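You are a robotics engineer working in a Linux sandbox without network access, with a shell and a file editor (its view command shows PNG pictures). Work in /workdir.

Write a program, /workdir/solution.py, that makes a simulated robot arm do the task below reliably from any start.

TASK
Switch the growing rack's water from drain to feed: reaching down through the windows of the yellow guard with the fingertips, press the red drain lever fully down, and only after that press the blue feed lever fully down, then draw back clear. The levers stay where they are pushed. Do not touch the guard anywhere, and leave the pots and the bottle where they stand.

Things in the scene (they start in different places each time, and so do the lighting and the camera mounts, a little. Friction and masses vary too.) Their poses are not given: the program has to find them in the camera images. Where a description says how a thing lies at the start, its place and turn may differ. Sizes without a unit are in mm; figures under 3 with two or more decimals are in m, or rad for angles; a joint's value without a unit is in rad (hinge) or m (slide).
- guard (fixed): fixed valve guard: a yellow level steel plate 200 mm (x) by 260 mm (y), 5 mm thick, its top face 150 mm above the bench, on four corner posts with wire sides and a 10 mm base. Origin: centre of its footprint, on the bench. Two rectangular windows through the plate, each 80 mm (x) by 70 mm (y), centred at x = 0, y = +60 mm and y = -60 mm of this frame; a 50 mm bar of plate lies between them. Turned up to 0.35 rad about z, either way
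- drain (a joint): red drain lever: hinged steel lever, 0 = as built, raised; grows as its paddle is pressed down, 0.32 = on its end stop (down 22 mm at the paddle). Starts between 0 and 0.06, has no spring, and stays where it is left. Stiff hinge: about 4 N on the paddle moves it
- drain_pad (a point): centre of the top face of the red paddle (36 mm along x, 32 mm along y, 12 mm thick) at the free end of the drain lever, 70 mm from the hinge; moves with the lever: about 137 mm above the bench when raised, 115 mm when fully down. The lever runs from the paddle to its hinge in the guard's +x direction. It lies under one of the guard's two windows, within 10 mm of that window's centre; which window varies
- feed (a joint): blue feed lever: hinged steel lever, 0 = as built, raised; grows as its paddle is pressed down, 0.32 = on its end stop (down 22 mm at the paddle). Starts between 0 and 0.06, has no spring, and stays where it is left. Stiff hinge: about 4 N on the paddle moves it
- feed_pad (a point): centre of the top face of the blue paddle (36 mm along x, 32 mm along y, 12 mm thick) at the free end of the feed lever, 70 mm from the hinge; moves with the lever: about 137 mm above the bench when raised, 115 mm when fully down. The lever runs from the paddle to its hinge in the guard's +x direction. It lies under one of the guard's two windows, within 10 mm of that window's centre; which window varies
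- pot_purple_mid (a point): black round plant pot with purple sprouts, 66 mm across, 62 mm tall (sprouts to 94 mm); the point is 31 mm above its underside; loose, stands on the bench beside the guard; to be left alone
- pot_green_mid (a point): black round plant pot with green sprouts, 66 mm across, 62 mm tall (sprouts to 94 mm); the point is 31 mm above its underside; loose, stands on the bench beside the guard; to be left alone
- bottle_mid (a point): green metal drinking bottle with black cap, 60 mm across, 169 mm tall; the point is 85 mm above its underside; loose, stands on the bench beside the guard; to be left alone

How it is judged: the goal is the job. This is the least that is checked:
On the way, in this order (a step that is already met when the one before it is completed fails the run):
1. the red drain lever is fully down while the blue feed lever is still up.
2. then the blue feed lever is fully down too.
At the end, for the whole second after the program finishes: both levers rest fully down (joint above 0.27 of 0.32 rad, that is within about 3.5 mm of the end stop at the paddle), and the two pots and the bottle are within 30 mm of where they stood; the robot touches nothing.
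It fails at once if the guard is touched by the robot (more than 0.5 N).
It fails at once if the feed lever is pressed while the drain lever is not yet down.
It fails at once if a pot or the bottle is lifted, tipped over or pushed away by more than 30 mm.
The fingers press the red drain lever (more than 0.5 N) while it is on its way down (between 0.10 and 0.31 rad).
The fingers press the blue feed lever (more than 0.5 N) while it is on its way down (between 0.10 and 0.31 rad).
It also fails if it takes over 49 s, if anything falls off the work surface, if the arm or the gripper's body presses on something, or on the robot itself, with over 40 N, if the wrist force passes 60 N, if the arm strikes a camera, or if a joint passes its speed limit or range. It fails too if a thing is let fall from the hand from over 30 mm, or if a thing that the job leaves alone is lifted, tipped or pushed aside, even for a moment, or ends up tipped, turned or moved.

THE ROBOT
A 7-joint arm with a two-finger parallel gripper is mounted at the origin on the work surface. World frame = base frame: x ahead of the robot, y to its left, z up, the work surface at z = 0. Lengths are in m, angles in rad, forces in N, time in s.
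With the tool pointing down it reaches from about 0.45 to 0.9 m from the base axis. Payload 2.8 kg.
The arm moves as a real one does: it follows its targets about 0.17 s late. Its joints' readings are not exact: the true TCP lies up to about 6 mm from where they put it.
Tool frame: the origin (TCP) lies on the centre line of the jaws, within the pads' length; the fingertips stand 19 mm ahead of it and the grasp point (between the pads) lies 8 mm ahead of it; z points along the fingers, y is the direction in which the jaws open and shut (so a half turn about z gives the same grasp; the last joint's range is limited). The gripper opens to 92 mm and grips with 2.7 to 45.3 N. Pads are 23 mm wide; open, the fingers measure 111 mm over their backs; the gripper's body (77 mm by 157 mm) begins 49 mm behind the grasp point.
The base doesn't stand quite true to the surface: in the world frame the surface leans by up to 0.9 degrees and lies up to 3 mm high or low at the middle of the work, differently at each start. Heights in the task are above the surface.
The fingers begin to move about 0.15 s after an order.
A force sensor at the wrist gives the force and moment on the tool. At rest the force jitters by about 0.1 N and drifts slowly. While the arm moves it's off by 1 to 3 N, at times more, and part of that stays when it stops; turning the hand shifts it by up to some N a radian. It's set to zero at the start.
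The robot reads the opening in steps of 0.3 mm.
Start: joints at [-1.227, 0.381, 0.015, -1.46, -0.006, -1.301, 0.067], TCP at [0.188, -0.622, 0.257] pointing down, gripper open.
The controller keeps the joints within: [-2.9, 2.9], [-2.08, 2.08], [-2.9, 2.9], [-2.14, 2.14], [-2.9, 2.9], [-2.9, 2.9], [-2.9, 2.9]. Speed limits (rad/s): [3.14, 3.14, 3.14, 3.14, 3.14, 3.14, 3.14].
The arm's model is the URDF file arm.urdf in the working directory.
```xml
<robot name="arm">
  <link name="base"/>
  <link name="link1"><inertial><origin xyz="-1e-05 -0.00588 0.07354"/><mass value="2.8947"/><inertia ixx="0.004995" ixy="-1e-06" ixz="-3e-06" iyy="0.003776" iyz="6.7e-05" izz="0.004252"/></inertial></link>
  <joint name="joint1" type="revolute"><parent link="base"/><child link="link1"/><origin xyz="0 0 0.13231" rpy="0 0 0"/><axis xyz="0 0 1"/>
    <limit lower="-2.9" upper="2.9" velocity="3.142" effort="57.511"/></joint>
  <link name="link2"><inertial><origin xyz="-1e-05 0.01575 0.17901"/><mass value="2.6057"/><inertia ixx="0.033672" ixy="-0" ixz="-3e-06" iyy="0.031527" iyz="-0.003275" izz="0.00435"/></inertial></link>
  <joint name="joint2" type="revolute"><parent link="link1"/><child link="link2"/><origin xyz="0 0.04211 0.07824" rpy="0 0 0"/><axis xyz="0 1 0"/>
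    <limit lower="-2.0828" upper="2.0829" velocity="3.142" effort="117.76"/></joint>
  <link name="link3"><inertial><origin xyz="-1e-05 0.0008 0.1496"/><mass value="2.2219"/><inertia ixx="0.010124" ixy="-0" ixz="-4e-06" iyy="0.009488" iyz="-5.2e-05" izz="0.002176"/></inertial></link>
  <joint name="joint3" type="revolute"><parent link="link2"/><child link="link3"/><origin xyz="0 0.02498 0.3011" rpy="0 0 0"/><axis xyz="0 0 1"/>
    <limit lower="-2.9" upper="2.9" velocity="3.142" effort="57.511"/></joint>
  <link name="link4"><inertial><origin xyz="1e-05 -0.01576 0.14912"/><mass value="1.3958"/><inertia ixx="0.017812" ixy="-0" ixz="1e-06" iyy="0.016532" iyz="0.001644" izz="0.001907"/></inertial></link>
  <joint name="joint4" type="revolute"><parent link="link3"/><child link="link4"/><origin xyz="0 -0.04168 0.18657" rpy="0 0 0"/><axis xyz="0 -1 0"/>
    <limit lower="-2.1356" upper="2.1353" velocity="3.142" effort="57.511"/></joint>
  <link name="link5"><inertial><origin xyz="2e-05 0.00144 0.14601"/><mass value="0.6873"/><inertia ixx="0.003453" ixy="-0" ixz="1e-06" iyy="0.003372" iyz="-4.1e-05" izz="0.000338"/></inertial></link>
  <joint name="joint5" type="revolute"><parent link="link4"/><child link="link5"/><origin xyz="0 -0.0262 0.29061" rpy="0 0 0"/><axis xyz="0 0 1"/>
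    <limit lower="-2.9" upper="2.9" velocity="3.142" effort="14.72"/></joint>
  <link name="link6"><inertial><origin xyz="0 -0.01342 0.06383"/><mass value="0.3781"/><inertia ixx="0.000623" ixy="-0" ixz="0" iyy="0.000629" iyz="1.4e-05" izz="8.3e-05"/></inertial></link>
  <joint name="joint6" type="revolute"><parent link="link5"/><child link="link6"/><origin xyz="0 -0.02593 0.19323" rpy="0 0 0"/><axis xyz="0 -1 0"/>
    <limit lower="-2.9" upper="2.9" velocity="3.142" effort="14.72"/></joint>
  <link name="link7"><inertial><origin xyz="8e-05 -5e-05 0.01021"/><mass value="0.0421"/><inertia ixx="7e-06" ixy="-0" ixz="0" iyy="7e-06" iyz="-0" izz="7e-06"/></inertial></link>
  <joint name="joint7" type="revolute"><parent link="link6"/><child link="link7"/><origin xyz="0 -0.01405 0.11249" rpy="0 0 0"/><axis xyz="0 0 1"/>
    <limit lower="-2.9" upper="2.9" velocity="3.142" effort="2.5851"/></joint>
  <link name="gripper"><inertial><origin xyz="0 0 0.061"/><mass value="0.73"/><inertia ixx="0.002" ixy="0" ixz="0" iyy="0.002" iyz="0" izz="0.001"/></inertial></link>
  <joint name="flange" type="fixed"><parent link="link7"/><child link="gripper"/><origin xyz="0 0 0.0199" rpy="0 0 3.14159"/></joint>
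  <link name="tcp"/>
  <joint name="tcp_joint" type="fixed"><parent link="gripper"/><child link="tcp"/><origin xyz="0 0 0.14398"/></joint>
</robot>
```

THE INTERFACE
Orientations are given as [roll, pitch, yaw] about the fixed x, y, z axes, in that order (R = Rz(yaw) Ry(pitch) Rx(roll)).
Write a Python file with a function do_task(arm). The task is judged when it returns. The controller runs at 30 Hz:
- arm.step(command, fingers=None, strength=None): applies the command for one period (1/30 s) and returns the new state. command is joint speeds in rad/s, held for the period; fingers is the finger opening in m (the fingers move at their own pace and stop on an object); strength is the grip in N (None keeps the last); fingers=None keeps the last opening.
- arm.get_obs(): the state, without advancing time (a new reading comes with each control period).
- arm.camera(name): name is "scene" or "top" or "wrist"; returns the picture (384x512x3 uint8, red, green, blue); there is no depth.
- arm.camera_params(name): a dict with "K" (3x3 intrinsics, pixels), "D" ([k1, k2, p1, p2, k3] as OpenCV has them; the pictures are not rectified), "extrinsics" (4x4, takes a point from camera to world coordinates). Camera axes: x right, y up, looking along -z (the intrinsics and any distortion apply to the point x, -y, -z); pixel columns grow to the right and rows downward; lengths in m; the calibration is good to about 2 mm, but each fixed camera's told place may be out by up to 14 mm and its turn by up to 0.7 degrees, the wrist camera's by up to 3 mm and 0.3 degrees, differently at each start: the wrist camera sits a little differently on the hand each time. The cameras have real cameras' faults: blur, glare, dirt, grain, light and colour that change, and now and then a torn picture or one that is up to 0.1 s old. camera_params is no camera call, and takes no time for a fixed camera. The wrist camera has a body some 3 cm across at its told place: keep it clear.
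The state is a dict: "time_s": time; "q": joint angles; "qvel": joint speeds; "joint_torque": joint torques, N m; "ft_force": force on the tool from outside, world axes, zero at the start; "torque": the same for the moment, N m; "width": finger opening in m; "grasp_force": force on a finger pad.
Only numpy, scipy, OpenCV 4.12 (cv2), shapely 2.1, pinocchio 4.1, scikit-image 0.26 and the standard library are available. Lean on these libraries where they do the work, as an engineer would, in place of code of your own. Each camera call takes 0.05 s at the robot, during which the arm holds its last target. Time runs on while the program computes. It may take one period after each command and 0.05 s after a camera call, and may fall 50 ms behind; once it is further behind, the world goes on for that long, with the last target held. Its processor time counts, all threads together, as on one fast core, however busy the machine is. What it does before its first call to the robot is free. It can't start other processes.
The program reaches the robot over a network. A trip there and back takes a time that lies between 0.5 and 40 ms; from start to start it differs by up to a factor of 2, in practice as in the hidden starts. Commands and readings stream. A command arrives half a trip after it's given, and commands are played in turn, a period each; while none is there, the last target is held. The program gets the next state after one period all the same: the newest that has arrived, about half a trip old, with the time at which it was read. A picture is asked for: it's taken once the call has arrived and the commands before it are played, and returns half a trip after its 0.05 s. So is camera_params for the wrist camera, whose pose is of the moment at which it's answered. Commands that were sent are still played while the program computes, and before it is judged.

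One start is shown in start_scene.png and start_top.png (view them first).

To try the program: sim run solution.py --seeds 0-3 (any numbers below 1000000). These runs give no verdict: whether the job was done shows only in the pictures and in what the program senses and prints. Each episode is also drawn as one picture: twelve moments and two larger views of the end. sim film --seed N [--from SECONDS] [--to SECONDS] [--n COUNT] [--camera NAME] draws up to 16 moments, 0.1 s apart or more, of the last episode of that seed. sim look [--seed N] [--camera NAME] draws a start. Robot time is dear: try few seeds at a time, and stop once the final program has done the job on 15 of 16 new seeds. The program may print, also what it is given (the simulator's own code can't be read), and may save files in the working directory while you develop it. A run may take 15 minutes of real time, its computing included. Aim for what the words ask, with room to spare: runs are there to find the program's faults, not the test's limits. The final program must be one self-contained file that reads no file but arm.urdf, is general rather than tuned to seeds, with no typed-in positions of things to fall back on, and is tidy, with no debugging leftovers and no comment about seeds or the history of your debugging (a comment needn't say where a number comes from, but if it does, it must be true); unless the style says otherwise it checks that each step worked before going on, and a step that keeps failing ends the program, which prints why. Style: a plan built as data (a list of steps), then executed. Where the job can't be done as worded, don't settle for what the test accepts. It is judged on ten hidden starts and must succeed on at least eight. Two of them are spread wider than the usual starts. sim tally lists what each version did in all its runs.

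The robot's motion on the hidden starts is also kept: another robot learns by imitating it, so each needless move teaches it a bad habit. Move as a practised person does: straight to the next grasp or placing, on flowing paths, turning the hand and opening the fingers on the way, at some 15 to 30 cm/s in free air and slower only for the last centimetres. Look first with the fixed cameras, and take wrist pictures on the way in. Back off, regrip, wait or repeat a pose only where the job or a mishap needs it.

View /workdir/start_scene.png

View /workdir/start_top.png

```bash
cd /workdir; ls -la; cat arm.urdf | head -50; sim --help; sim run --help; sim look --help; sim film --help; nproc
```

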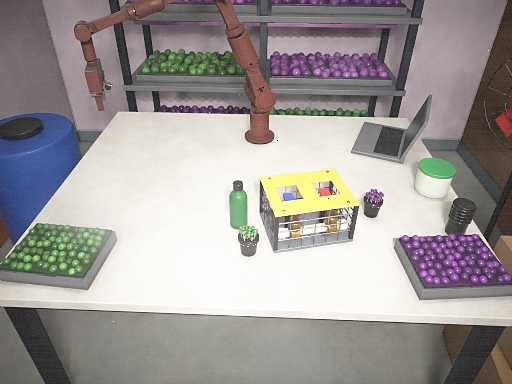

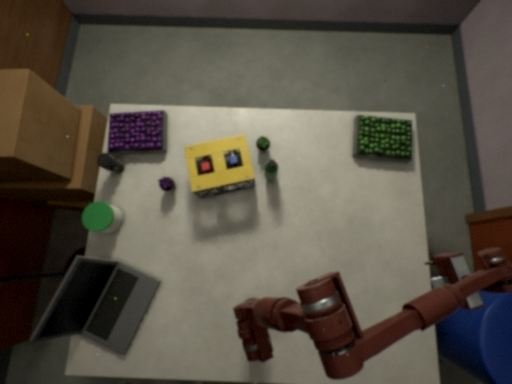

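```text
total 544
drwxr-xr-x  3 agent agent   4096 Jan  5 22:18 .
drwxr-xr-x 23 root  root    4096 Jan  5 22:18 ..
-rw-r--r--  1 agent agent   3458 Jan  1  1970 arm.urdf
drwxr-xr-x  2 agent agent   4096 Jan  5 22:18 pics
-rw-r--r--  1 agent agent 302538 Jan  1  1970 start_scene.png
-rw-r--r--  1 agent agent 237374 Jan  1  1970 start_top.png
<robot name="arm">
  <link name="base"/>
  <link name="link1"><inertial><origin xyz="-1e-05 -0.00588 0.07354"/><mass value="2.8947"/><inertia ixx="0.004995" ixy="-1e-06" ixz="-3e-06" iyy="0.003776" iyz="6.7e-05" izz="0.004252"/></inertial></link>
  <joint name="joint1" type="revolute"><parent link="base"/><child link="link1"/><origin xyz="0 0 0.13231" rpy="0 0 0"/><axis xyz="0 0 1"/>
    <limit lower="-2.9" upper="2.9" velocity="3.142" effort="57.511"/></joint>
  <link name="link2"><inertial><origin xyz="-1e-05 0.01575 0.17901"/><mass value="2.6057"/><inertia ixx="0.033672" ixy="-0" ixz="-3e-06" iyy="0.031527" iyz="-0.003275" izz="0.00435"/></inertial></link>
  <joint name="joint2" type="revolute"><parent link="link1"/><child link="link2"/><origin xyz="0 0.04211 0.07824" rpy="0 0 0"/><axis xyz="0 1 0"/>
    <limit lower="-2.0828" upper="2.0829" velocity="3.142" effort="117.76"/></joint>
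  <link name="link3"><inertial><origin xyz="-1e-05 0.0008 0.1496"/><mass value="2.2219"/><inertia ixx="0.010124" ixy="-0" ixz="-4e-06" iyy="0.009488" iyz="-5.2e-05" izz="0.002176"/></inertial></link>
  <joint name="joint3" type="revolute"><parent link="link2"/><child link="link3"/><origin xyz="0 0.02498 0.3011" rpy="0 0 0"/><axis xyz="0 0 1"/>
    <limit lower="-2.9" upper="2.9" velocity="3.142" effort="57.511"/></joint>
  <link name="link4"><inertial><origin xyz="1e-05 -0.01576 0.14912"/><mass value="1.3958"/><inertia ixx="0.017812" ixy="-0" ixz="1e-06" iyy="0.016532" iyz="0.001644" izz="0.001907"/></inertial></link>
  <joint name="joint4" type="revolute"><parent link="link3"/><child link="link4"/><origin xyz="0 -0.04168 0.18657" rpy="0 0 0"/><axis xyz="0 -1 0"/>
    <limit lower="-2.1356" upper="2.1353" velocity="3.142" effort="57.511"/></joint>
  <link name="link5"><inertial><origin xyz="2e-05 0.00144 0.14601"/><mass value="0.6873"/><inertia ixx="0.003453" ixy="-0" ixz="1e-06" iyy="0.003372" iyz="-4.1e-05" izz="0.000338"/></inertial></link>
  <joint name="joint5" type="revolute"><parent link="link4"/><child link="link5"/><origin xyz="0 -0.0262 0.29061" rpy="0 0 0"/><axis xyz="0 0 1"/>
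    <limit lower="-2.9" upper="2.9" velocity="3.142" effort="14.72"/></joint>
  <link name="link6"><inertial><origin xyz="0 -0.01342 0.06383"/><mass value="0.3781"/><inertia ixx="0.000623" ixy="-0" ixz="0" iyy="0.000629" iyz="1.4e-05" izz="8.3e-05"/></inertial></link>
  <joint name="joint6" type="revolute"><parent link="link5"/><child link="link6"/><origin xyz="0 -0.02593 0.19323" rpy="0 0 0"/><axis xyz="0 -1 0"/>
    <limit lower="-2.9" upper="2.9" velocity="3.142" effort="14.72"/></joint>
  <link name="link7"><inertial><origin xyz="8e-05 -5e-05 0.01021"/><mass value="0.0421"/><inertia ixx="7e-06" ixy="-0" ixz="0" iyy="7e-06" iyz="-0" izz="7e-06"/></inertial></link>
  <joint name="joint7" type="revolute"><parent link="link6"/><child link="link7"/><origin xyz="0 -0.01405 0.11249" rpy="0 0 0"/><axis xyz="0 0 1"/>
    <limit lower="-2.9" upper="2.9" velocity="3.142" effort="2.5851"/></joint>
  <link name="gripper"><inertial><origin xyz="0 0 0.061"/><mass value="0.73"/><inertia ixx="0.002" ixy="0" ixz="0" iyy="0.002" iyz="0" izz="0.001"/></inertial></link>
  <joint name="flange" type="fixed"><parent link="link7"/><child link="gripper"/><origin xyz="0 0 0.0199" rpy="0 0 3.14159"/></joint>
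  <link name="tcp"/>
  <joint name="tcp_joint" type="fixed"><parent link="gripper"/><child link="tcp"/><origin xyz="0 0 0.14398"/></joint>
</robot>usage: sim [-h] {run,look,film,tally} ...

positional arguments:
  {run,look,film,tally}

options:
  -h, --help            show this help message and exit
usage: sim run [-h] [--seeds SEEDS] [--film] program

positional arguments:
  program

options:
  -h, --help     show this help message and exit
  --seeds SEEDS
  --film
usage: sim look [-h] [--seed SEED] [--camera CAMERA]

options:
  -h, --help       show this help message and exit
  --seed SEED
  --camera CAMERA
usage: sim film [-h] [--seed SEED] [--from START] [--to STOP] [--n N]
                [--camera CAMERA]

options:
  -h, --help       show this help message and exit
  --seed SEED
  --from START
  --to STOP
  --n N
  --camera CAMERA
4
```

```bash
cd /workdir; for s in 0 1 2 3; do sim look --seed $s; done; sim look --seed 0 --camera wrist; ls -la pics; python3 -c "import cv2,pinocchio,scipy;print('ok')"; python3 -c "import matplotlib"
```

```text
picture: /workdir/pics/look_1.png
picture: /workdir/pics/look_2.png
picture: /workdir/pics/look_3.png
picture: /workdir/pics/look_4.png
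picture: /workdir/pics/look_5.png
total 1388
drwxr-xr-x 2 agent agent   4096 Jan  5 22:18 .
drwxr-xr-x 3 agent agent   4096 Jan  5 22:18 ..
-rw-r--r-- 1 agent agent 408912 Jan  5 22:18 look_1.png
-rw-r--r-- 1 agent agent 243702 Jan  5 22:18 look_2.png
-rw-r--r-- 1 agent agent 222345 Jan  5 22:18 look_3.png
-rw-r--r-- 1 agent agent 226806 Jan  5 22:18 look_4.png
-rw-r--r-- 1 agent agent 300134 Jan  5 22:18 look_5.png
ok
Traceback (most recent call last):
  File "<string>", line 1, in <module>
    import matplotlib
ModuleNotFoundError: No module named 'matplotlib'
```

View /workdir/pics/look_1.png

View /workdir/pics/look_2.png

View /workdir/pics/look_5.png

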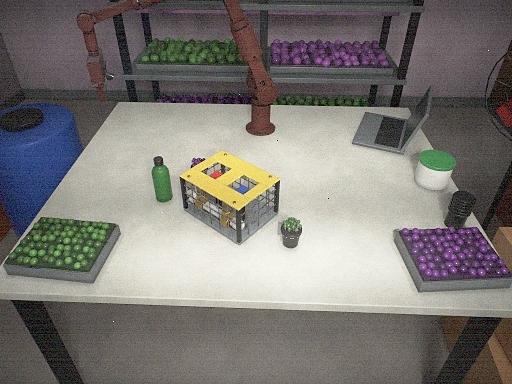

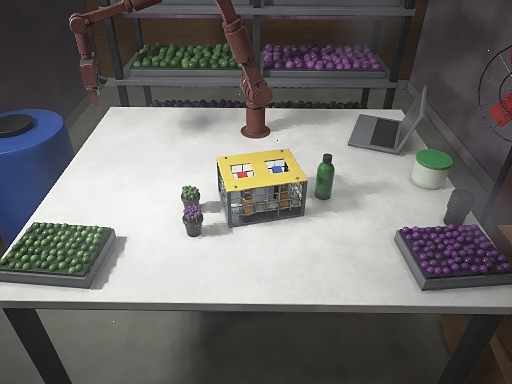

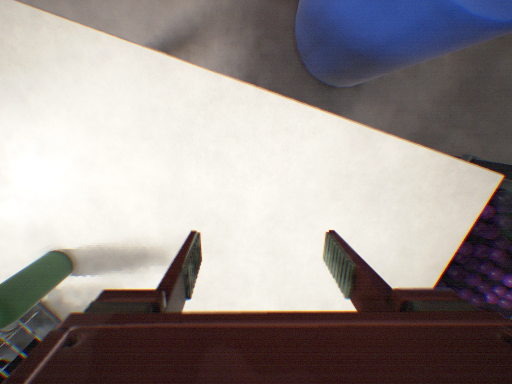

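```bash
cd /workdir; mkdir -p data; cat > probe.py <<'E'
import numpy as np, pickle, time, os
def do_task(arm):
    d={'obs':arm.get_obs()}
    for n in ('top','scene','wrist'):
        d[n]=(arm.camera(n),arm.camera_params(n))
    print(arm.get_obs())
    k=time.time_ns()
    print(k, os.getcwd())
    pickle.dump(d,open(f'data/s_{k}.pkl','wb'))
E
sim run probe.py --seeds 0-11; ls data; sim tally
```

```text
seed 0: ran (1.46 s)
  peaks (forces smoothed over 0.04 s; joint_speed as a share of its limit): {'wrist_N': 0.04, 'joint_speed': 0.0}
  printed:
    {'time_s': 0.1583, 'q': array([-1.22477651,  0.38090956,  0.01771476, -1.45992327, -0.00308361,
           -1.2982959 ,  0.06761705]), 'qvel': array([-0.00153365, -0.00070116, -0.00171323,  0.00032746, -0.00202578,
           -0.0008514 ,  0.00065285]), 'joint_torque': array([-7.27002434e-02, -2.47899400e+01, -9.48206149e-01,  1.20723402e+01,
           -5.52442589e-01,  2.71119932e-03,  1.17739661e-02]), 'ft_force': array([-0.17142272,  0.09620817, -0.14124485]), 'torque': array([0.00236413, 0.00507815, 0.00189147]), 'grasp_force': 0.0, 'width': 0.09146199999999999}
    1799187612574462064 /workdir
seed 1: ran (1.46 s)
  peaks (forces smoothed over 0.04 s; joint_speed as a share of its limit): {'wrist_N': 0.01, 'joint_speed': 0.0}
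  printed:
    {'time_s': 0.1583, 'q': array([-1.22846717,  0.38088569,  0.01759214, -1.462567  , -0.00587664,
           -1.30084568,  0.06736411]), 'qvel': array([ 0.00094062,  0.00069796, -0.00069997,  0.00095679, -0.00071304,
           -0.00111523, -0.00129749]), 'joint_torque': array([ 2.50914506e-01, -2.48927152e+01, -7.53620292e-01,  9.80824293e+00,
           -8.03447921e-01, -2.68460225e-01,  4.77534144e-03]), 'ft_force': array([ 0.02938526,  0.17115175, -0.04293998]), 'torque': array([ 0.00285278, -0.00557692,  0.00420435]), 'grasp_force': 0.0, 'width': 0.09146199999999999}
    1799187612258906193 /workdir
seed 2: ran (1.46 s)
  peaks (forces smoothed over 0.04 s; joint_speed as a share of its limit): {'wrist_N': 0.15, 'joint_speed': 0.0}
  printed:
    {'time_s': 0.1583, 'q': array([-1.22470523,  0.38089114,  0.01770082, -1.46251702, -0.00582132,
           -1.29828338,  0.06804065]), 'qvel': array([ 7.57659825e-04,  4.40488768e-04,  1.50763864e-03,  3.80089913e-04,
            1.67664017e-03,  6.95364488e-05, -3.28570757e-04]), 'joint_torque': array([-1.68428893e-01, -2.47656651e+01, -1.07912767e+00,  9.78369933e+00,
           -8.40528739e-01,  6.27302483e-04,  6.00392292e-03]), 'ft_force': array([-0.04402646,  0.22721745,  0.05102515]), 'torque': array([ 0.00429124, -0.01539216, -0.00184822]), 'grasp_force': 0.0, 'width': 0.09146199999999999}
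    1799187612241754544 /workdir
seed 3: ran (1.46 s)
  peaks (forces smoothed over 0.04 s; joint_speed as a share of its limit): {'wrist_N': 0.31, 'joint_speed': 0.0}
  printed:
    {'time_s': 0.1583, 'q': array([-1.22457457,  0.38366616,  0.01770351, -1.46250272, -0.00317353,
           -1.2982178 ,  0.06861506]), 'qvel': array([ 0.00434739,  0.00049536,  0.00363934, -0.00273678,  0.00514835,
            0.00121787, -0.00198492]), 'joint_torque': array([-4.58397989e-01, -2.09599391e+01, -1.17273001e+00,  9.72661325e+00,
           -5.16160232e-01, -4.79123688e-02,  6.90127942e-03]), 'ft_force': array([-0.23347326,  0.27863165,  0.32230444]), 'torque': array([0.00241888, 0.00676231, 0.00242659]), 'grasp_force': 0.0, 'width': 0.09146199999999999}
    1799187612522917287 /workdir
seed 4: ran (1.46 s)
  peaks (forces smoothed over 0.04 s; joint_speed as a share of its limit): {'wrist_N': 0.01, 'joint_speed': 0.0}
  printed:
    {'time_s': 0.1583, 'q': array([-1.22844691,  0.38087678,  0.01764359, -1.45992959, -0.00587555,
           -1.30086985,  0.06758946]), 'qvel': array([ 0.00064046, -0.00123895, -0.00227524,  0.00051092,  0.00134731,
           -0.0002094 ,  0.00021498]), 'joint_torque': array([ 1.96292168e-01, -2.49714939e+01, -7.88880855e-01,  1.20368495e+01,
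           -8.07548180e-01, -2.70259274e-01,  1.30916204e-02]), 'ft_force': array([-0.12839499, -0.18437005,  0.01476557]), 'torque': array([-0.00322278, -0.00246631,  0.00644466]), 'grasp_force': 0.0, 'width': 0.09146199999999999}
    1799187617314273681 /workdir
seed 5: ran (1.46 s)
  peaks (forces smoothed over 0.04 s; joint_speed as a share of its limit): {'wrist_N': 0.11, 'joint_speed': 0.0}
  printed:
    {'time_s': 0.1583, 'q': array([-1.22474316,  0.3809    ,  0.01772972, -1.45995742, -0.00591429,
           -1.30091989,  0.06782654]), 'qvel': array([ 0.00148777, -0.00095598,  0.00173805, -0.00104835,  0.00172125,
           -0.0004584 , -0.00056738]), 'joint_torque': array([-1.17828829e-01, -2.46871466e+01, -9.64547392e-01,  1.21053266e+01,
           -8.27098670e-01, -2.49987000e-01,  7.47724611e-03]), 'ft_force': array([-0.18078035,  0.09193105, -0.07528333]), 'torque': array([-0.00649206,  0.00997632,  0.00649066]), 'grasp_force': 0.0, 'width': 0.09146199999999999}
    1799187617434348114 /workdir
seed 6: ran (1.46 s)
  peaks (forces smoothed over 0.04 s; joint_speed as a share of its limit): {'wrist_N': 0.01, 'joint_speed': 0.0}
  printed:
    {'time_s': 0.1583, 'q': array([-1.22842063,  0.38087214,  0.01760575, -1.45995451, -0.00587116,
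           -1.30087701,  0.06748676]), 'qvel': array([-0.00073253,  0.00139872, -0.0003652 , -0.00063516, -0.00131834,
            0.00101639, -0.00108515]), 'joint_torque': array([ 1.87109837e-01, -2.48338019e+01, -7.70182570e-01,  1.20661537e+01,
           -8.16730619e-01, -2.62493696e-01,  4.72044718e-03]), 'ft_force': array([-0.01558262,  0.16268187,  0.1417565 ]), 'torque': array([-0.00169505, -0.00035802,  0.00045271]), 'grasp_force': 0.0, 'width': 0.09146199999999999}
    1799187617584055845 /workdir
seed 7: ran (1.46 s)
  peaks (forces smoothed over 0.04 s; joint_speed as a share of its limit): {'wrist_N': 0.19, 'joint_speed': 0.0}
  printed:
    {'time_s': 0.1583, 'q': array([-1.22465494,  0.38085758,  0.01767193, -1.46248386, -0.00588587,
           -1.2982993 ,  0.06809767]), 'qvel': array([ 0.00255158, -0.00021564,  0.00138835, -0.00152328,  0.00118528,
            0.00133198, -0.00184993]), 'joint_torque': array([-3.35858907e-01, -2.47502601e+01, -1.12346751e+00,  9.78739603e+00,
           -8.23656867e-01,  6.96820274e-04,  7.66416380e-03]), 'ft_force': array([ 0.1890607 , -0.14472762, -0.07436107]), 'torque': array([-0.00032028,  0.00613924,  0.00032514]), 'grasp_force': 0.0, 'width': 0.09146199999999999}
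    1799187617995967121 /workdir
seed 8: ran (1.46 s)
  peaks (forces smoothed over 0.04 s; joint_speed as a share of its limit): {'wrist_N': 0.02, 'joint_speed': 0.0}
  printed:
    {'time_s': 0.1583, 'q': array([-1.22841545,  0.38088275,  0.0176425 , -1.46253073, -0.00307022,
           -1.30089448,  0.06753433]), 'qvel': array([-0.00020829, -0.00055402, -0.00083061, -0.00022754, -0.00138169,
           -0.00074776, -0.0011694 ]), 'joint_torque': array([ 1.16259160e-01, -2.49618358e+01, -9.41703733e-01,  9.77572672e+00,
           -5.29664528e-01, -2.76602473e-01,  1.00056720e-02]), 'ft_force': array([-0.04358234,  0.11615936,  0.03745563]), 'torque': array([-0.00331367, -0.00458684,  0.00127024]), 'grasp_force': 0.0, 'width': 0.09146199999999999}
    1799187622388272049 /workdir
seed 9: ran (1.46 s)
  peaks (forces smoothed over 0.04 s; joint_speed as a share of its limit): {'wrist_N': 0.03, 'joint_speed': 0.0}
  printed:
    {'time_s': 0.1583, 'q': array([-1.2284304 ,  0.38092589,  0.01760742, -1.45993843, -0.00308041,
           -1.30087445,  0.0673375 ]), 'qvel': array([ 0.00033807,  0.00102459,  0.00079327,  0.00023254, -0.00013124,
           -0.00137579, -0.00033984]), 'joint_torque': array([ 2.50186990e-01, -2.50353454e+01, -7.66030258e-01,  1.20281244e+01,
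           -5.13081400e-01, -2.72522038e-01,  8.54612336e-03]), 'ft_force': array([ 0.10159865, -0.12303798,  0.04769508]), 'torque': array([0.00043146, 0.00408532, 0.00514353]), 'grasp_force': 0.0, 'width': 0.09146199999999999}
    1799187622365385980 /workdir
seed 10: ran (1.47 s)
  peaks (forces smoothed over 0.04 s; joint_speed as a share of its limit): {'wrist_N': 0.01, 'joint_speed': 0.0}
  printed:
    {'time_s': 0.1667, 'q': array([-1.22843544,  0.38088502,  0.01765754, -1.4599501 , -0.00586196,
           -1.29864545,  0.06754943]), 'qvel': array([ 2.73644971e-04,  1.26424499e-03, -1.44310610e-04, -3.94115493e-04,
            4.79138962e-05,  8.96424998e-04, -7.12159608e-05]), 'joint_torque': array([ 1.46936523e-01, -2.47718542e+01, -7.86655998e-01,  1.20774282e+01,
           -8.04848630e-01,  1.40636704e-03, -1.33736620e-03]), 'ft_force': array([-0.16759655, -0.18207106,  0.14601292]), 'torque': array([0.00316603, 0.00189114, 0.00885397]), 'grasp_force': 0.0, 'width': 0.09146199999999999}
    1799187622375569760 /workdir
seed 11: ran (1.47 s)
  peaks (forces smoothed over 0.04 s; joint_speed as a share of its limit): {'wrist_N': 0.03, 'joint_speed': 0.0}
  printed:
    {'time_s': 0.1667, 'q': array([-1.22476429,  0.38368333,  0.01765512, -1.45996546, -0.00307544,
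           -1.29827383,  0.06804857]), 'qvel': array([-0.00056185, -0.00016348, -0.00013138,  0.00120245,  0.00068483,
            0.00023072, -0.00114839]), 'joint_torque': array([-5.85136009e-02, -2.11228876e+01, -1.08017528e+00,  1.19890329e+01,
           -5.29685410e-01, -1.72941849e-01,  8.02464821e-03]), 'ft_force': array([ 0.08619163, -0.04971612,  0.05927765]), 'torque': array([-0.00032959, -0.00709251,  0.00478516]), 'grasp_force': 0.0, 'width': 0.09146199999999999}
    1799187623295677905 /workdir
12 run
s_1799187612241754544.pkl
s_1799187612258906193.pkl
s_1799187612522917287.pkl
s_1799187612574462064.pkl
s_1799187617314273681.pkl
s_1799187617434348114.pkl
s_1799187617584055845.pkl
s_1799187617995967121.pkl
s_1799187622365385980.pkl
s_1799187622375569760.pkl
s_1799187622388272049.pkl
s_1799187623295677905.pkl
version 1, probe.py: 12 runs, on seeds 0-11; peak wrist force 0 N, highest fall 0 mm, largest shift of a thing to be left alone 0 mm
The program as it stands hasn't run.
```

```bash
cd /workdir/data; i=0; for k in 1799187612574462064 1799187612258906193 1799187612241754544 1799187612522917287 1799187617314273681 1799187617434348114 1799187617584055845 1799187617995967121 1799187622388272049 1799187622365385980 1799187622375569760 1799187623295677905; do mv s_$k.pkl start_$i.pkl; i=$((i+1)); done; cd ..
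cat > a.py <<'E'
import pickle,numpy as np,cv2,pinocchio as pin
np.set_printoptions(precision=4,suppress=True)
D=[pickle.load(open(f'data/start_{i}.pkl','rb')) for i in range(12)]
m=pin.buildModelFromUrdf('arm.urdf');dd=m.createData();f=m.getFrameId('tcp')
for i in (0,1,2):
  for n in ('top','scene','wrist'):
    print(n,{k:np.array(v) for k,v in D[i][n][1].items()})
for d in D:
    pin.framesForwardKinematics(m,dd,d['obs']['q']);T=dd.oMf[f].homogeneous
    X=np.linalg.inv(T)@np.array(d['wrist'][1]['extrinsics'])
    print(X[:3,3],pin.rpy.matrixToRpy(X[:3,:3].copy()))
print(T,X)
for n in ('top','scene','wrist'):
    im=np.vstack([np.hstack([D[r*4+c][n][0] for c in range(4)]) for r in range(3)])
    cv2.imwrite(f'pics/all_{n}.png',im[...,::-1])
E
python3 a.py
```

View /workdir/pics/all_top.png

View /workdir/pics/all_scene.png

```text
top {'K': array([[278.4853,   0.    , 262.5827],
       [  0.    , 278.4853, 192.4387],
       [  0.    ,   0.    ,   1.    ]]), 'D': array([0., 0., 0., 0., 0.]), 'extrinsics': array([[-0.0306,  0.9768, -0.212 ,  0.2619],
       [-0.9995, -0.0323, -0.0044, -0.0352],
       [-0.0111,  0.2118,  0.9773,  1.2256],
       [ 0.    ,  0.    ,  0.    ,  1.    ]])}
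scene {'K': array([[392.672,   0.   , 253.036],
       [  0.   , 392.672, 173.66 ],
       [  0.   ,   0.   ,   1.   ]]), 'D': array([0., 0., 0., 0., 0.]), 'extrinsics': array([[-0.0339, -0.5809,  0.8132,  1.6058],
       [ 0.9992, -0.0359,  0.016 ,  0.0121],
       [ 0.0199,  0.8132,  0.5817,  0.9136],
       [ 0.    ,  0.    ,  0.    ,  1.    ]])}
wrist {'K': array([[214.368,   0.   , 242.316],
       [  0.   , 229.888, 194.252],
       [  0.   ,   0.   ,   1.   ]]), 'D': array([0., 0., 0., 0., 0.]), 'extrinsics': array([[-0.957 ,  0.2773,  0.0852,  0.229 ],
       [-0.29  , -0.9111, -0.2929, -0.6945],
       [-0.0036, -0.305 ,  0.9523,  0.3832],
       [ 0.    ,  0.    ,  0.    ,  1.    ]])}
top {'K': array([[278.4853,   0.    , 262.5827],
       [  0.    , 278.4853, 192.4387],
       [  0.    ,   0.    ,   1.    ]]), 'D': array([0., 0., 0., 0., 0.]), 'extrinsics': array([[-0.0393,  0.9772, -0.2085,  0.2496],
       [-0.9991, -0.0413, -0.0051, -0.0104],
       [-0.0136,  0.2081,  0.978 ,  1.2407],
       [ 0.    ,  0.    ,  0.    ,  1.    ]])}
scene {'K': array([[392.672,   0.   , 253.036],
       [  0.   , 392.672, 173.66 ],
       [  0.   ,   0.   ,   1.   ]]), 'D': array([0., 0., 0., 0., 0.]), 'extrinsics': array([[-0.0131, -0.5607,  0.8279,  1.6225],
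       [ 0.9999, -0.0163,  0.0048,  0.0014],
       [ 0.0108,  0.8279,  0.5608,  0.8508],
       [ 0.    ,  0.    ,  0.    ,  1.    ]])}
wrist {'K': array([[214.368,   0.   , 242.316],
       [  0.   , 229.888, 194.252],
       [  0.   ,   0.   ,   1.   ]]), 'D': array([0., 0., 0., 0., 0.]), 'extrinsics': array([[-0.9578,  0.2734,  0.0886,  0.2257],
       [-0.2874, -0.9106, -0.2969, -0.6944],
       [-0.0005, -0.3098,  0.9508,  0.3816],
       [ 0.    ,  0.    ,  0.    ,  1.    ]])}
top {'K': array([[278.4853,   0.    , 262.5827],
       [  0.    , 278.4853, 192.4387],
       [  0.    ,   0.    ,   1.    ]]), 'D': array([0., 0., 0., 0., 0.]), 'extrinsics': array([[-0.1023,  0.9697, -0.2219,  0.2493],
       [-0.9947, -0.102 ,  0.0127, -0.0113],
       [-0.0103,  0.2221,  0.975 ,  1.2509],
       [ 0.    ,  0.    ,  0.    ,  1.    ]])}
scene {'K': array([[392.672,   0.   , 253.036],
       [  0.   , 392.672, 173.66 ],
       [  0.   ,   0.   ,   1.   ]]), 'D': array([0., 0., 0., 0., 0.]), 'extrinsics': array([[-0.0374, -0.5825,  0.812 ,  1.62  ],
       [ 0.9993, -0.0198,  0.0318,  0.0231],
       [-0.0024,  0.8126,  0.5828,  0.8916],
       [ 0.    ,  0.    ,  0.    ,  1.    ]])}
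wrist {'K': array([[214.368,   0.   , 242.316],
       [  0.   , 229.888, 194.252],
       [  0.   ,   0.   ,   1.   ]]), 'D': array([0., 0., 0., 0., 0.]), 'extrinsics': array([[-0.9569,  0.2766,  0.0886,  0.2284],
       [-0.2904, -0.9105, -0.2943, -0.6939],
       [-0.0008, -0.3073,  0.9516,  0.3819],
       [ 0.    ,  0.    ,  0.    ,  1.    ]])}
[ 0.0806 -0.0156 -0.1257] [2.8294 0.0002 1.5722]
[ 0.0806 -0.0157 -0.1257] [2.8293 0.0003 1.5722]
[ 0.0806 -0.0157 -0.1257] [2.8293 0.0002 1.5721]
[ 0.0806 -0.0157 -0.1257] [2.8294 0.0002 1.5722]
[ 0.0806 -0.0156 -0.1257] [2.8294 0.0003 1.5722]
[ 0.0806 -0.0156 -0.1257] [2.8293 0.0004 1.5722]
[ 0.0806 -0.0157 -0.1257] [2.8293 0.0002 1.5722]
[ 0.0806 -0.0156 -0.1257] [2.8294 0.0003 1.5722]
[ 0.0806 -0.0157 -0.1257] [2.8293 0.0002 1.5721]
[ 0.0806 -0.0156 -0.1257] [2.8293 0.0002 1.5723]
[ 0.0806 -0.0157 -0.1257] [2.8294 0.0003 1.5722]
[ 0.0806 -0.0157 -0.1258] [2.8294 0.0002 1.5722]
[[ 0.2909 -0.9567  0.0033  0.1911]
 [-0.9567 -0.2909  0.0016 -0.6222]
 [-0.0006 -0.0036 -1.      0.2554]
 [ 0.      0.      0.      1.    ]] [[-0.0014  0.9517  0.3071  0.0806]
 [ 1.      0.0014  0.0002 -0.0157]
 [-0.0002  0.3071 -0.9517 -0.1258]
 [ 0.      0.      0.      1.    ]]
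```

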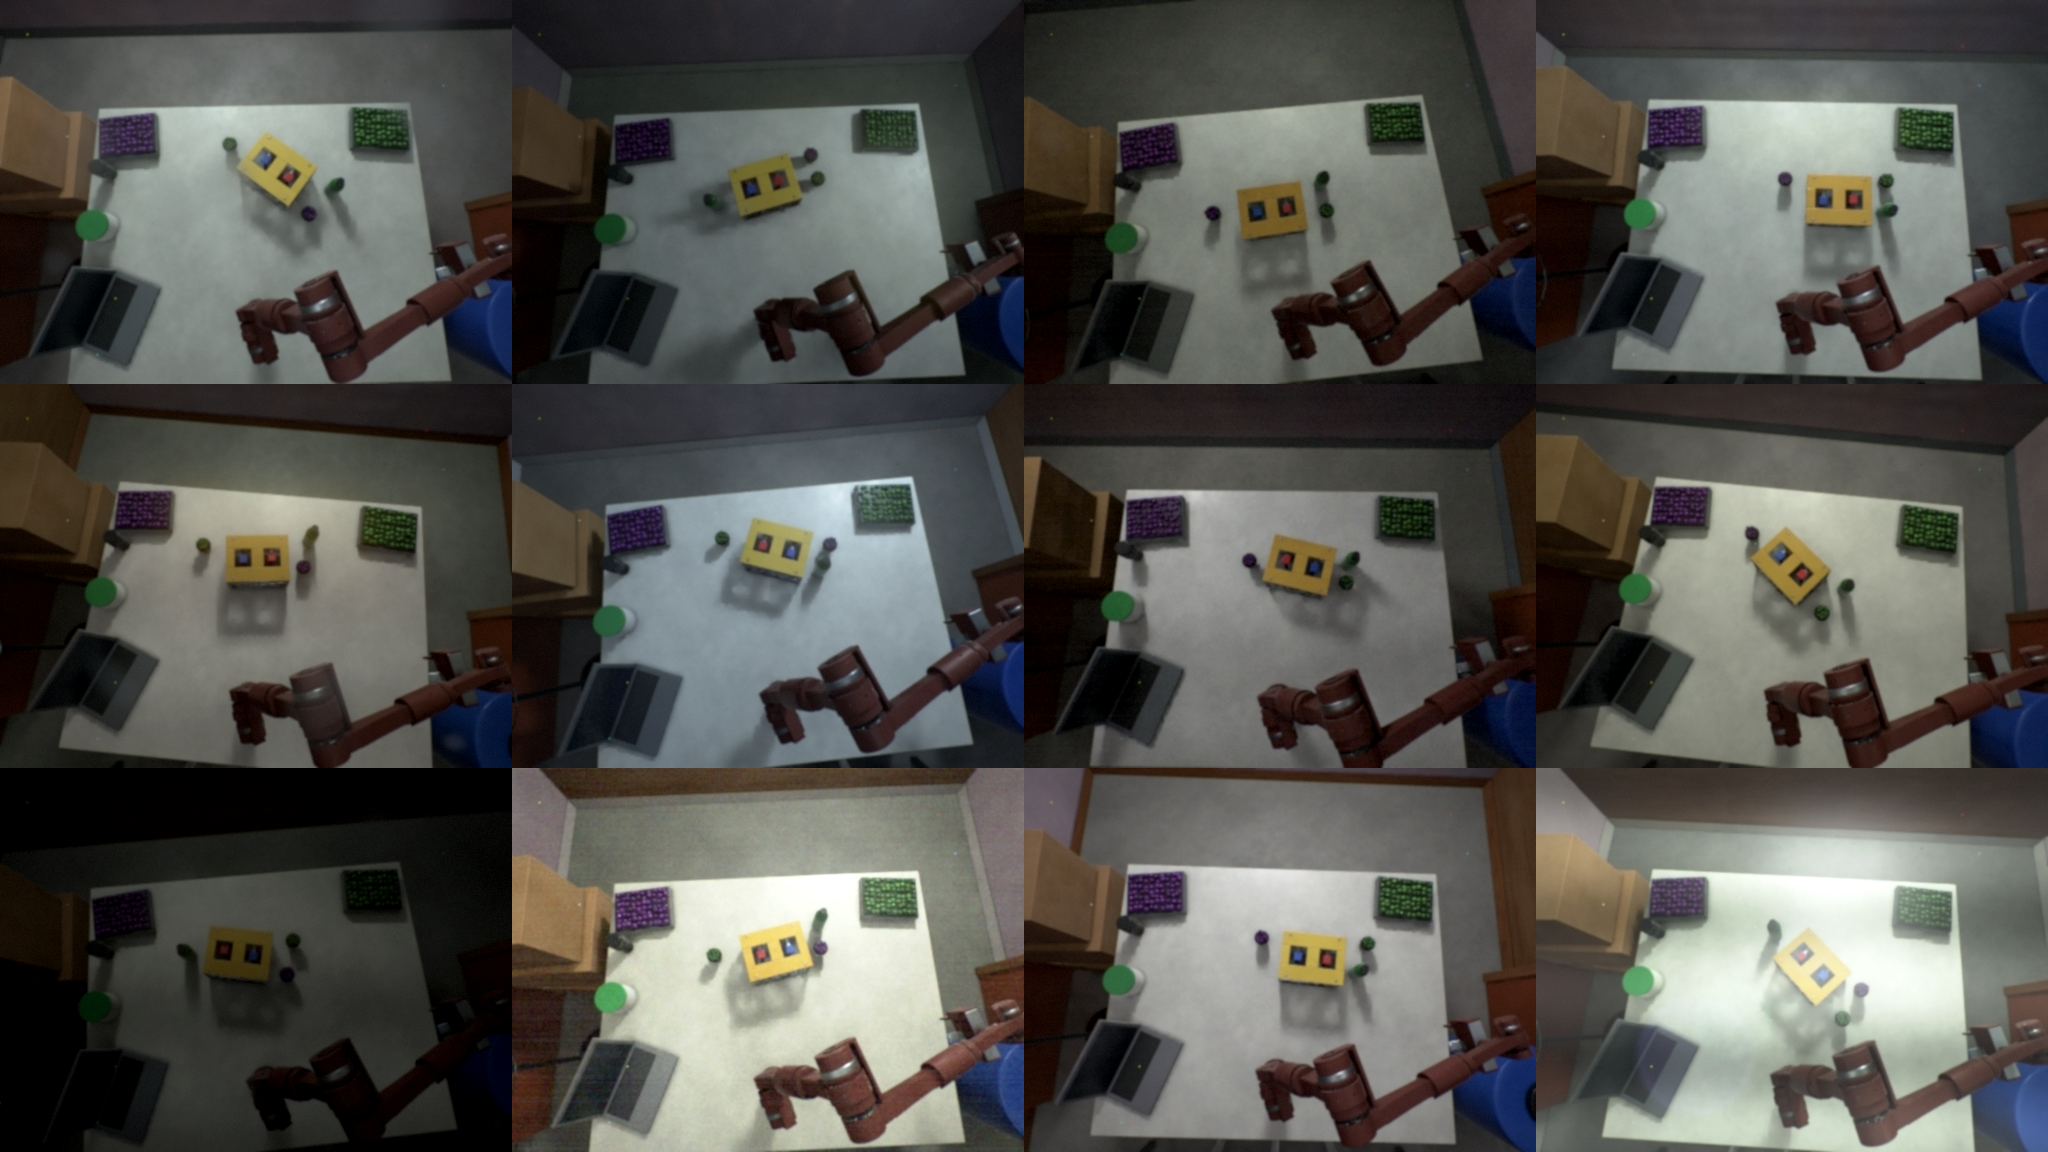

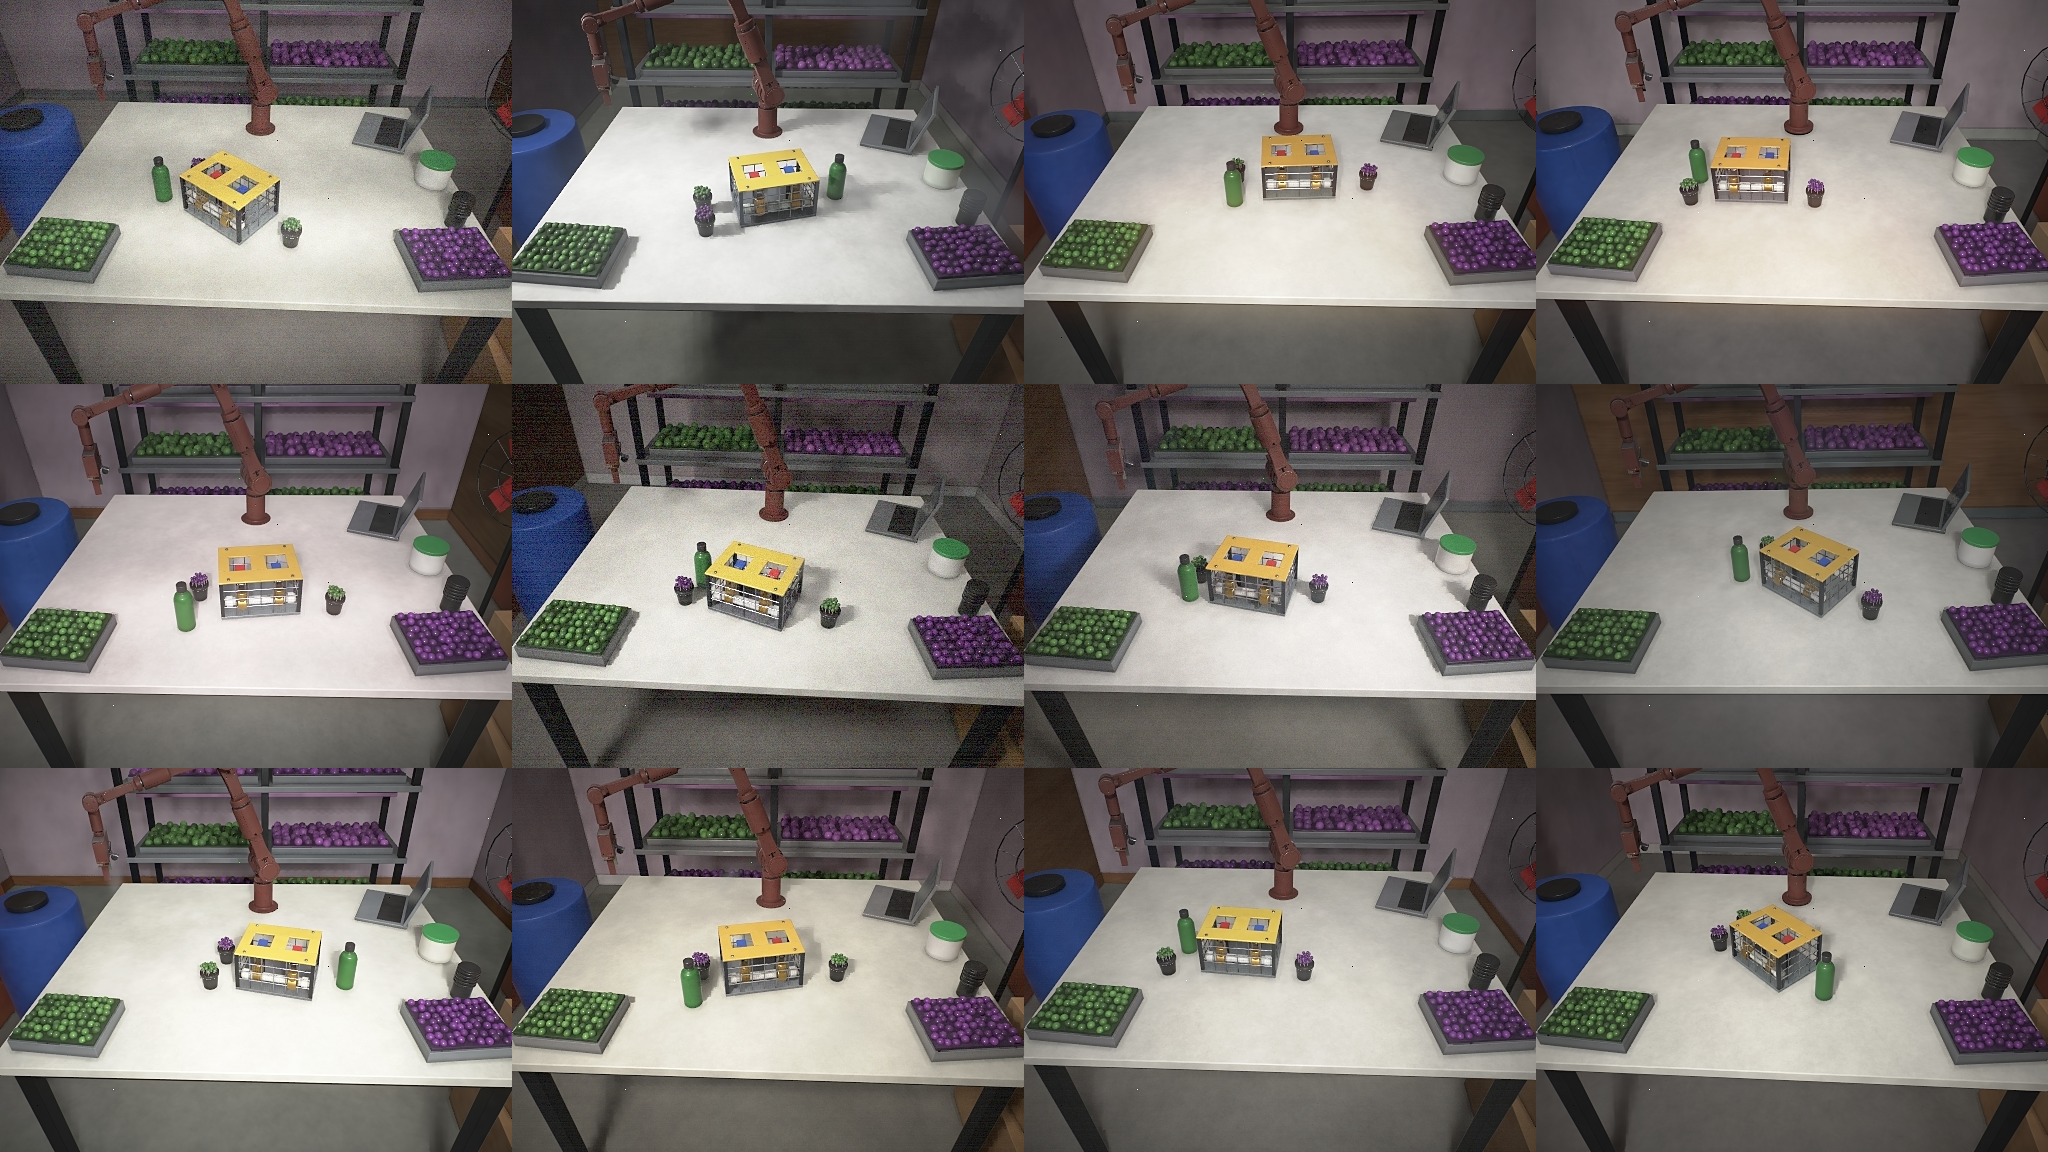

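```bash
cd /workdir; cat > solution.py <<'E'
"""Press the red drain lever, then the blue feed lever, through the guard's windows.

The fixed cameras find the guard, wrist pictures taken on the way in refine it, and
the shut fingertips press each paddle until the wrist feels the lever's end stop.
Lengths are in m, angles in rad, forces in N, times in s.
"""
from dataclasses import dataclass

import cv2
import numpy as np
import pinocchio as pin
from scipy.interpolate import BPoly, interp1d
from scipy.optimize import least_squares

cv2.setNumThreads(1)

# Guard. Its frame here has its origin in the middle of the plate's top face.
PLATE_HEIGHT = 0.150
PLATE_THICKNESS = 0.005
PLATE_HALF = np.array([0.100, 0.130])
WINDOW_HALF = np.array([0.040, 0.035])
WINDOWS = np.array([[0.0, 0.060], [0.0, -0.060]])
PADDLE_UP = 0.137 - PLATE_HEIGHT
PADDLE_DOWN = 0.115 - PLATE_HEIGHT
PADDLE_MIDDLE = PADDLE_UP - 0.008
PADDLE_AREA = 0.036 * 0.032

# Robot.
DT = 1 / 30
TIP_AHEAD = 0.019
UP = np.array([0.0, 0.0, 1.0])


class StepFailed(Exception):
    """A step of the plan could not be completed."""


# ---------------------------------------------------------------- seeing

@dataclass
class Guard:
    """Pose of the guard's plate in the world."""
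    centre: np.ndarray
    yaw: float

    def to_world(self, points):
        return np.asarray(points) @ pin.rpy.rpyToMatrix(0.0, 0.0, self.yaw).T + self.centre

    def to_local(self, points):
        return (np.asarray(points) - self.centre) @ pin.rpy.rpyToMatrix(0.0, 0.0, self.yaw)


class View:
    """One picture, which can be asked for its colours at world points."""

    def __init__(self, image, params, pose=None, hidden=None):
        self.image = cv2.GaussianBlur(image.astype(np.float32), (0, 0), 0.8)
        self.K = np.asarray(params["K"], float)
        self.pose = np.asarray(params["extrinsics"] if pose is None else pose, float)
        self.eye = self.pose[:3, 3]
        if np.any(params["D"]):
            self.image = cv2.undistort(self.image, self.K, np.asarray(params["D"], float))
        if hidden is not None:
            self.image[hidden] = np.nan

    def colours(self, points):
        """Red, green and blue at a 2-D array of points; NaN where they are not in sight."""
        pixels = project(points, self.K, self.pose).astype(np.float32)
        return cv2.split(cv2.remap(self.image, pixels, None, cv2.INTER_LINEAR,
                                   borderValue=(np.nan,) * 3))

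    def yellowness(self, points):
        red, green, blue = self.colours(points)
        return (np.minimum(red, green) - blue) / (np.maximum(red, green) + 10)


def project(points, K, pose):
    rays = (points - pose[:3, 3]) @ (pose[:3, :3] * [1, -1, -1]) @ K.T
    return rays[..., :2] / np.maximum(rays[..., 2:], 1e-3)


def level_grid(half, pitch, z=0.0):
    """Points of a level rectangle about the origin; x runs down the rows."""
    axes = [np.arange(-n, n + 1) * pitch for n in np.rint(np.divide(half, pitch))]
    x, y = np.meshgrid(*axes, indexing="ij")
    return np.dstack([x, y, np.full_like(x, z)])


def on_plate(points):
    xy = points[..., :2]
    solid = np.all(np.abs(xy) < PLATE_HALF, axis=-1)
    for window in WINDOWS:
        solid &= np.any(np.abs(xy - window) > WINDOW_HALF, axis=-1)
    return solid.astype(np.float32)


def plate_outline():
    """Points along the plate's and the windows' edges, and the normals leaving the steel."""
    points, normals = [], []
    for centre, half, sense in [((0, 0), PLATE_HALF, 1)] + [(w, WINDOW_HALF, -1) for w in WINDOWS]:
        for side in np.array([[1, 0], [-1, 0], [0, 1], [0, -1]]):
            for along in np.linspace(-0.8, 0.8, 12):
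                points.append([*(centre + half * (side + along * side[::-1])), 0.0])
                normals.append([*(sense * side), 0.0])
    return np.array(points), np.array(normals)


MATCH_PITCH = 0.005
OUTLINE, NORMALS = plate_outline()
TEMPLATES = {turn: on_plate(Guard(np.zeros(3), turn).to_local(level_grid((0.17, 0.17), MATCH_PITCH)))
             for turn in np.arange(-15, 16) * 0.1}


def match_plate(view, around, reach, turns):
    """Rough plate pose: the best template match within `reach` of the pose `around`."""
    grid = level_grid(np.add(reach, 0.17), MATCH_PITCH)
    yellow = view.yellowness(around.to_world(grid))
    seen = np.isfinite(yellow)
    if not seen.any():
        return None
    yellow = np.maximum(yellow, np.percentile(yellow[seen], 25))
    yellow[~seen] = yellow[seen].mean()
    scores = np.array([cv2.matchTemplate(yellow, TEMPLATES[t], cv2.TM_CCOEFF_NORMED) for t in turns])
    best, *cell = np.unravel_index(scores.argmax(), scores.shape)
    view.score = scores.max()
    if scores.max() < 0.5:
        return None
    shift = (cell - np.array(scores.shape[1:]) // 2) * MATCH_PITCH
    return Guard(around.to_world([*shift, 0.0]), around.yaw + turns[best])


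def fit_edges(view, guard, span, free_height):
    """Plate pose fitted to the colour edges within `span` of the outline, or None."""
    eye = guard.to_local(view.eye)
    outline = OUTLINE.copy()
    # Where the plate's side faces the camera, its lower edge is the silhouette.
    outline[np.sum((eye - outline) * NORMALS, axis=1) > 0, 2] = -PLATE_THICKNESS
    across = np.linspace(-span, span, 41)
    yellow = view.yellowness(guard.to_world(outline[:, None] + NORMALS[:, None] * across[:, None]))
    yellow[np.isnan(yellow).any(axis=1)] = 0.0
    contrast = yellow[:, :8].mean(axis=1) - yellow[:, -8:].mean(axis=1)
    good = contrast > max(0.03, 0.4 * np.percentile(contrast, 85))
    if good.sum() < 45:
        return None
    fall = np.maximum(yellow[good, :-2] - yellow[good, 2:], 0) ** 3
    offsets = fall @ across[1:-1] / fall.sum(axis=1)
    point, normal = outline[good], NORMALS[good]
    rise = np.sum((point - eye) * normal, axis=1) / eye[2]
    turn = point[:, 0] * normal[:, 1] - point[:, 1] * normal[:, 0]
    slopes = np.column_stack([normal[:, :2], turn] + [rise] * free_height)
    if np.linalg.matrix_rank(slopes) < slopes.shape[1]:
        return None
    fit = least_squares(lambda move: slopes @ move - offsets, np.zeros(slopes.shape[1]),
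                        lambda move: slopes.copy(), loss="soft_l1", f_scale=0.0007, max_nfev=15)
    view.res = (int(good.sum()), np.median(np.abs(fit.fun))*1000)
    if np.median(np.abs(fit.fun)) > span / 4:
        return None
    shift = [*fit.x[:2], fit.x[3] if free_height else 0.0]
    return Guard(guard.to_world(shift), guard.yaw + fit.x[2])


def find_guard(view, around, reach, turns, spans, free_height):
    guard = match_plate(view, around, reach, turns)
    for span in spans:
        guard = guard and fit_edges(view, guard, span, free_height)
    return guard


def find_paddles(view, guard):
    """Guard-frame xy of each raised paddle that is in plain sight, by lever name."""
    patch = level_grid(WINDOW_HALF - 0.002, 0.0015, PADDLE_MIDDLE)
    grid = np.hstack([patch + [*window, 0.0] for window in WINDOWS])
    red, green, blue = view.colours(guard.to_world(grid))
    light = red + green + blue + 30
    tints = {"drain": (red - green - np.abs(green - blue)) / light,
             "feed": (blue - np.maximum(red, green)) / light}
    found = {}
    view.info={}
    for lever, tint in tints.items():
        tint = cv2.blur(np.nan_to_num(tint), (3, 3))
        peak = np.percentile(tint, 98)
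        count, labels, stats, _ = cv2.connectedComponentsWithStats(np.uint8(tint > max(peak / 2, 0.015)))
        if count > 1:
            blob = labels == 1 + stats[1:, cv2.CC_STAT_AREA].argmax()
            view.info[lever]=(round(float(peak),2),round(blob.sum() * 0.0015 ** 2 / PADDLE_AREA,2))
            if 0.4 < blob.sum() * 0.0015 ** 2 / PADDLE_AREA < 2.0:
                found[lever] = grid[blob, :2].mean(axis=0)
    return found
E
cat > t_fixed.py <<'E'
import pickle,time,glob,numpy as np
from solution import *
np.set_printoptions(precision=1,suppress=True)
for i in range(12):
    d=pickle.load(open(f'data/start_{i}.pkl','rb'))
    for n in ('top','scene'):
        t=time.process_time()
        v=View(*d[n]); g=find_guard(v,Guard(np.array([.65,0,.15]),0.),(.3,.45),list(TEMPLATES),(.016,.012),False)
        p=find_paddles(v,g) if g else None
        print(i,n,g and (g.centre*1000,round(g.yaw,3)),round(v.score,2),np.array(v.res),p and {k:x*1000 for k,x in p.items()},p and [tuple(map(float,x)) for x in v.info.values()],round(time.process_time()-t,3))
E
python3 t_fixed.py
```

```text
0 top None 0.88 [122.    5.7] None None 0.03
0 scene None 0.89 [141.    3.1] None None 0.028
1 top None 0.88 [115.   6.] None None 0.022
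1 scene (array([552.3,  16.1, 150. ]), np.float64(0.266)) 0.92 [143.    1.4] {'drain': array([ -8.9, -57.6]), 'feed': array([-12.4,  61.9])} [(0.25, 0.67), (0.17, 0.76)] 0.026
2 top None 0.88 [120.    6.9] None None 0.023
2 scene (array([433.9,  50.1, 150. ]), np.float64(0.062)) 0.9 [142.    1.4] {'drain': array([-12.5, -59.6]), 'feed': array([-14.2,  59.6])} [(0.26, 0.8), (0.13, 0.6)] 0.024
3 top None 0.87 [124.    5.2] None None 0.022
3 scene (array([ 465.7, -159.1,  150. ]), np.float64(0.009)) 0.9 [143.    1.9] {'drain': array([-10.9, -60.9]), 'feed': array([-14. ,  58.5])} [(0.25, 0.72), (0.16, 0.63)] 0.024
4 top None 0.87 [107.    4.4] None None 0.022
4 scene (array([544.7,  18.3, 150. ]), np.float64(0.124)) 0.91 [144.    1.8] {'drain': array([ -5.3, -61.7]), 'feed': array([-6.9, 61.3])} [(0.27, 0.78), (0.16, 0.69)] 0.025
5 top None 0.9 [131.    6.2] None None 0.022
5 scene (array([602.8, -56.6, 150. ]), np.float64(-0.351)) 0.9 [142.    1.5] {'drain': array([-12.5,  58.9]), 'feed': array([-10.9, -63.9])} [(0.28, 1.03), (0.18, 1.07)] 0.025
6 top None 0.9 [124.    4.5] None None 0.021
6 scene (array([556.6, -84.9, 150. ]), np.float64(-0.213)) 0.92 [144.    1.3] {'drain': array([-4.9, 57.6]), 'feed': array([ -7.4, -61.6])} [(0.26, 0.72), (0.16, 0.7)] 0.024
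7 top None 0.88 [120.    6.3] None None 0.021
7 scene (array([515.8,  44.1, 150. ]), np.float64(-0.684)) 0.91 [143.    2.2] {'drain': array([ -5.3, -64.2]), 'feed': array([-8.2, 58.2])} [(0.25, 0.89), (0.18, 0.89)] 0.024
8 top None 0.9 [130.    7.4] None None 0.022
8 scene (array([567.5,  59.6, 150. ]), np.float64(-0.228)) 0.92 [140.    2.1] {'drain': array([-11.4,  59.2]), 'feed': array([-18.4, -60.1])} [(0.24, 0.62), (0.17, 0.79)] 0.024
9 top None 0.91 [132.    6.5] None None 0.021
9 scene (array([539. , -19.5, 150. ]), np.float64(0.217)) 0.91 [141.    1.9] {'drain': array([-10.5,  60.7]), 'feed': array([-15.6, -59. ])} [(0.24, 0.69), (0.17, 0.81)] 0.024
10 top None 0.89 [119.    8.9] None None 0.021
10 scene (array([ 498.4, -120.2,  150. ]), np.float64(-0.075)) 0.91 [138.    2.7] {'drain': array([-14.4, -62. ]), 'feed': array([-14. ,  58.2])} [(0.28, 0.81), (0.16, 0.69)] 0.024
11 top None 0.91 [141.    4.5] None None 0.022
11 scene (array([470.5, -74.3, 150. ]), np.float64(-0.779)) 0.9 [136.    2.4] {'drain': array([-9.5, 54.4]), 'feed': array([ -0. , -67.9])} [(0.28, 0.96), (0.16, 0.59)] 0.025
```

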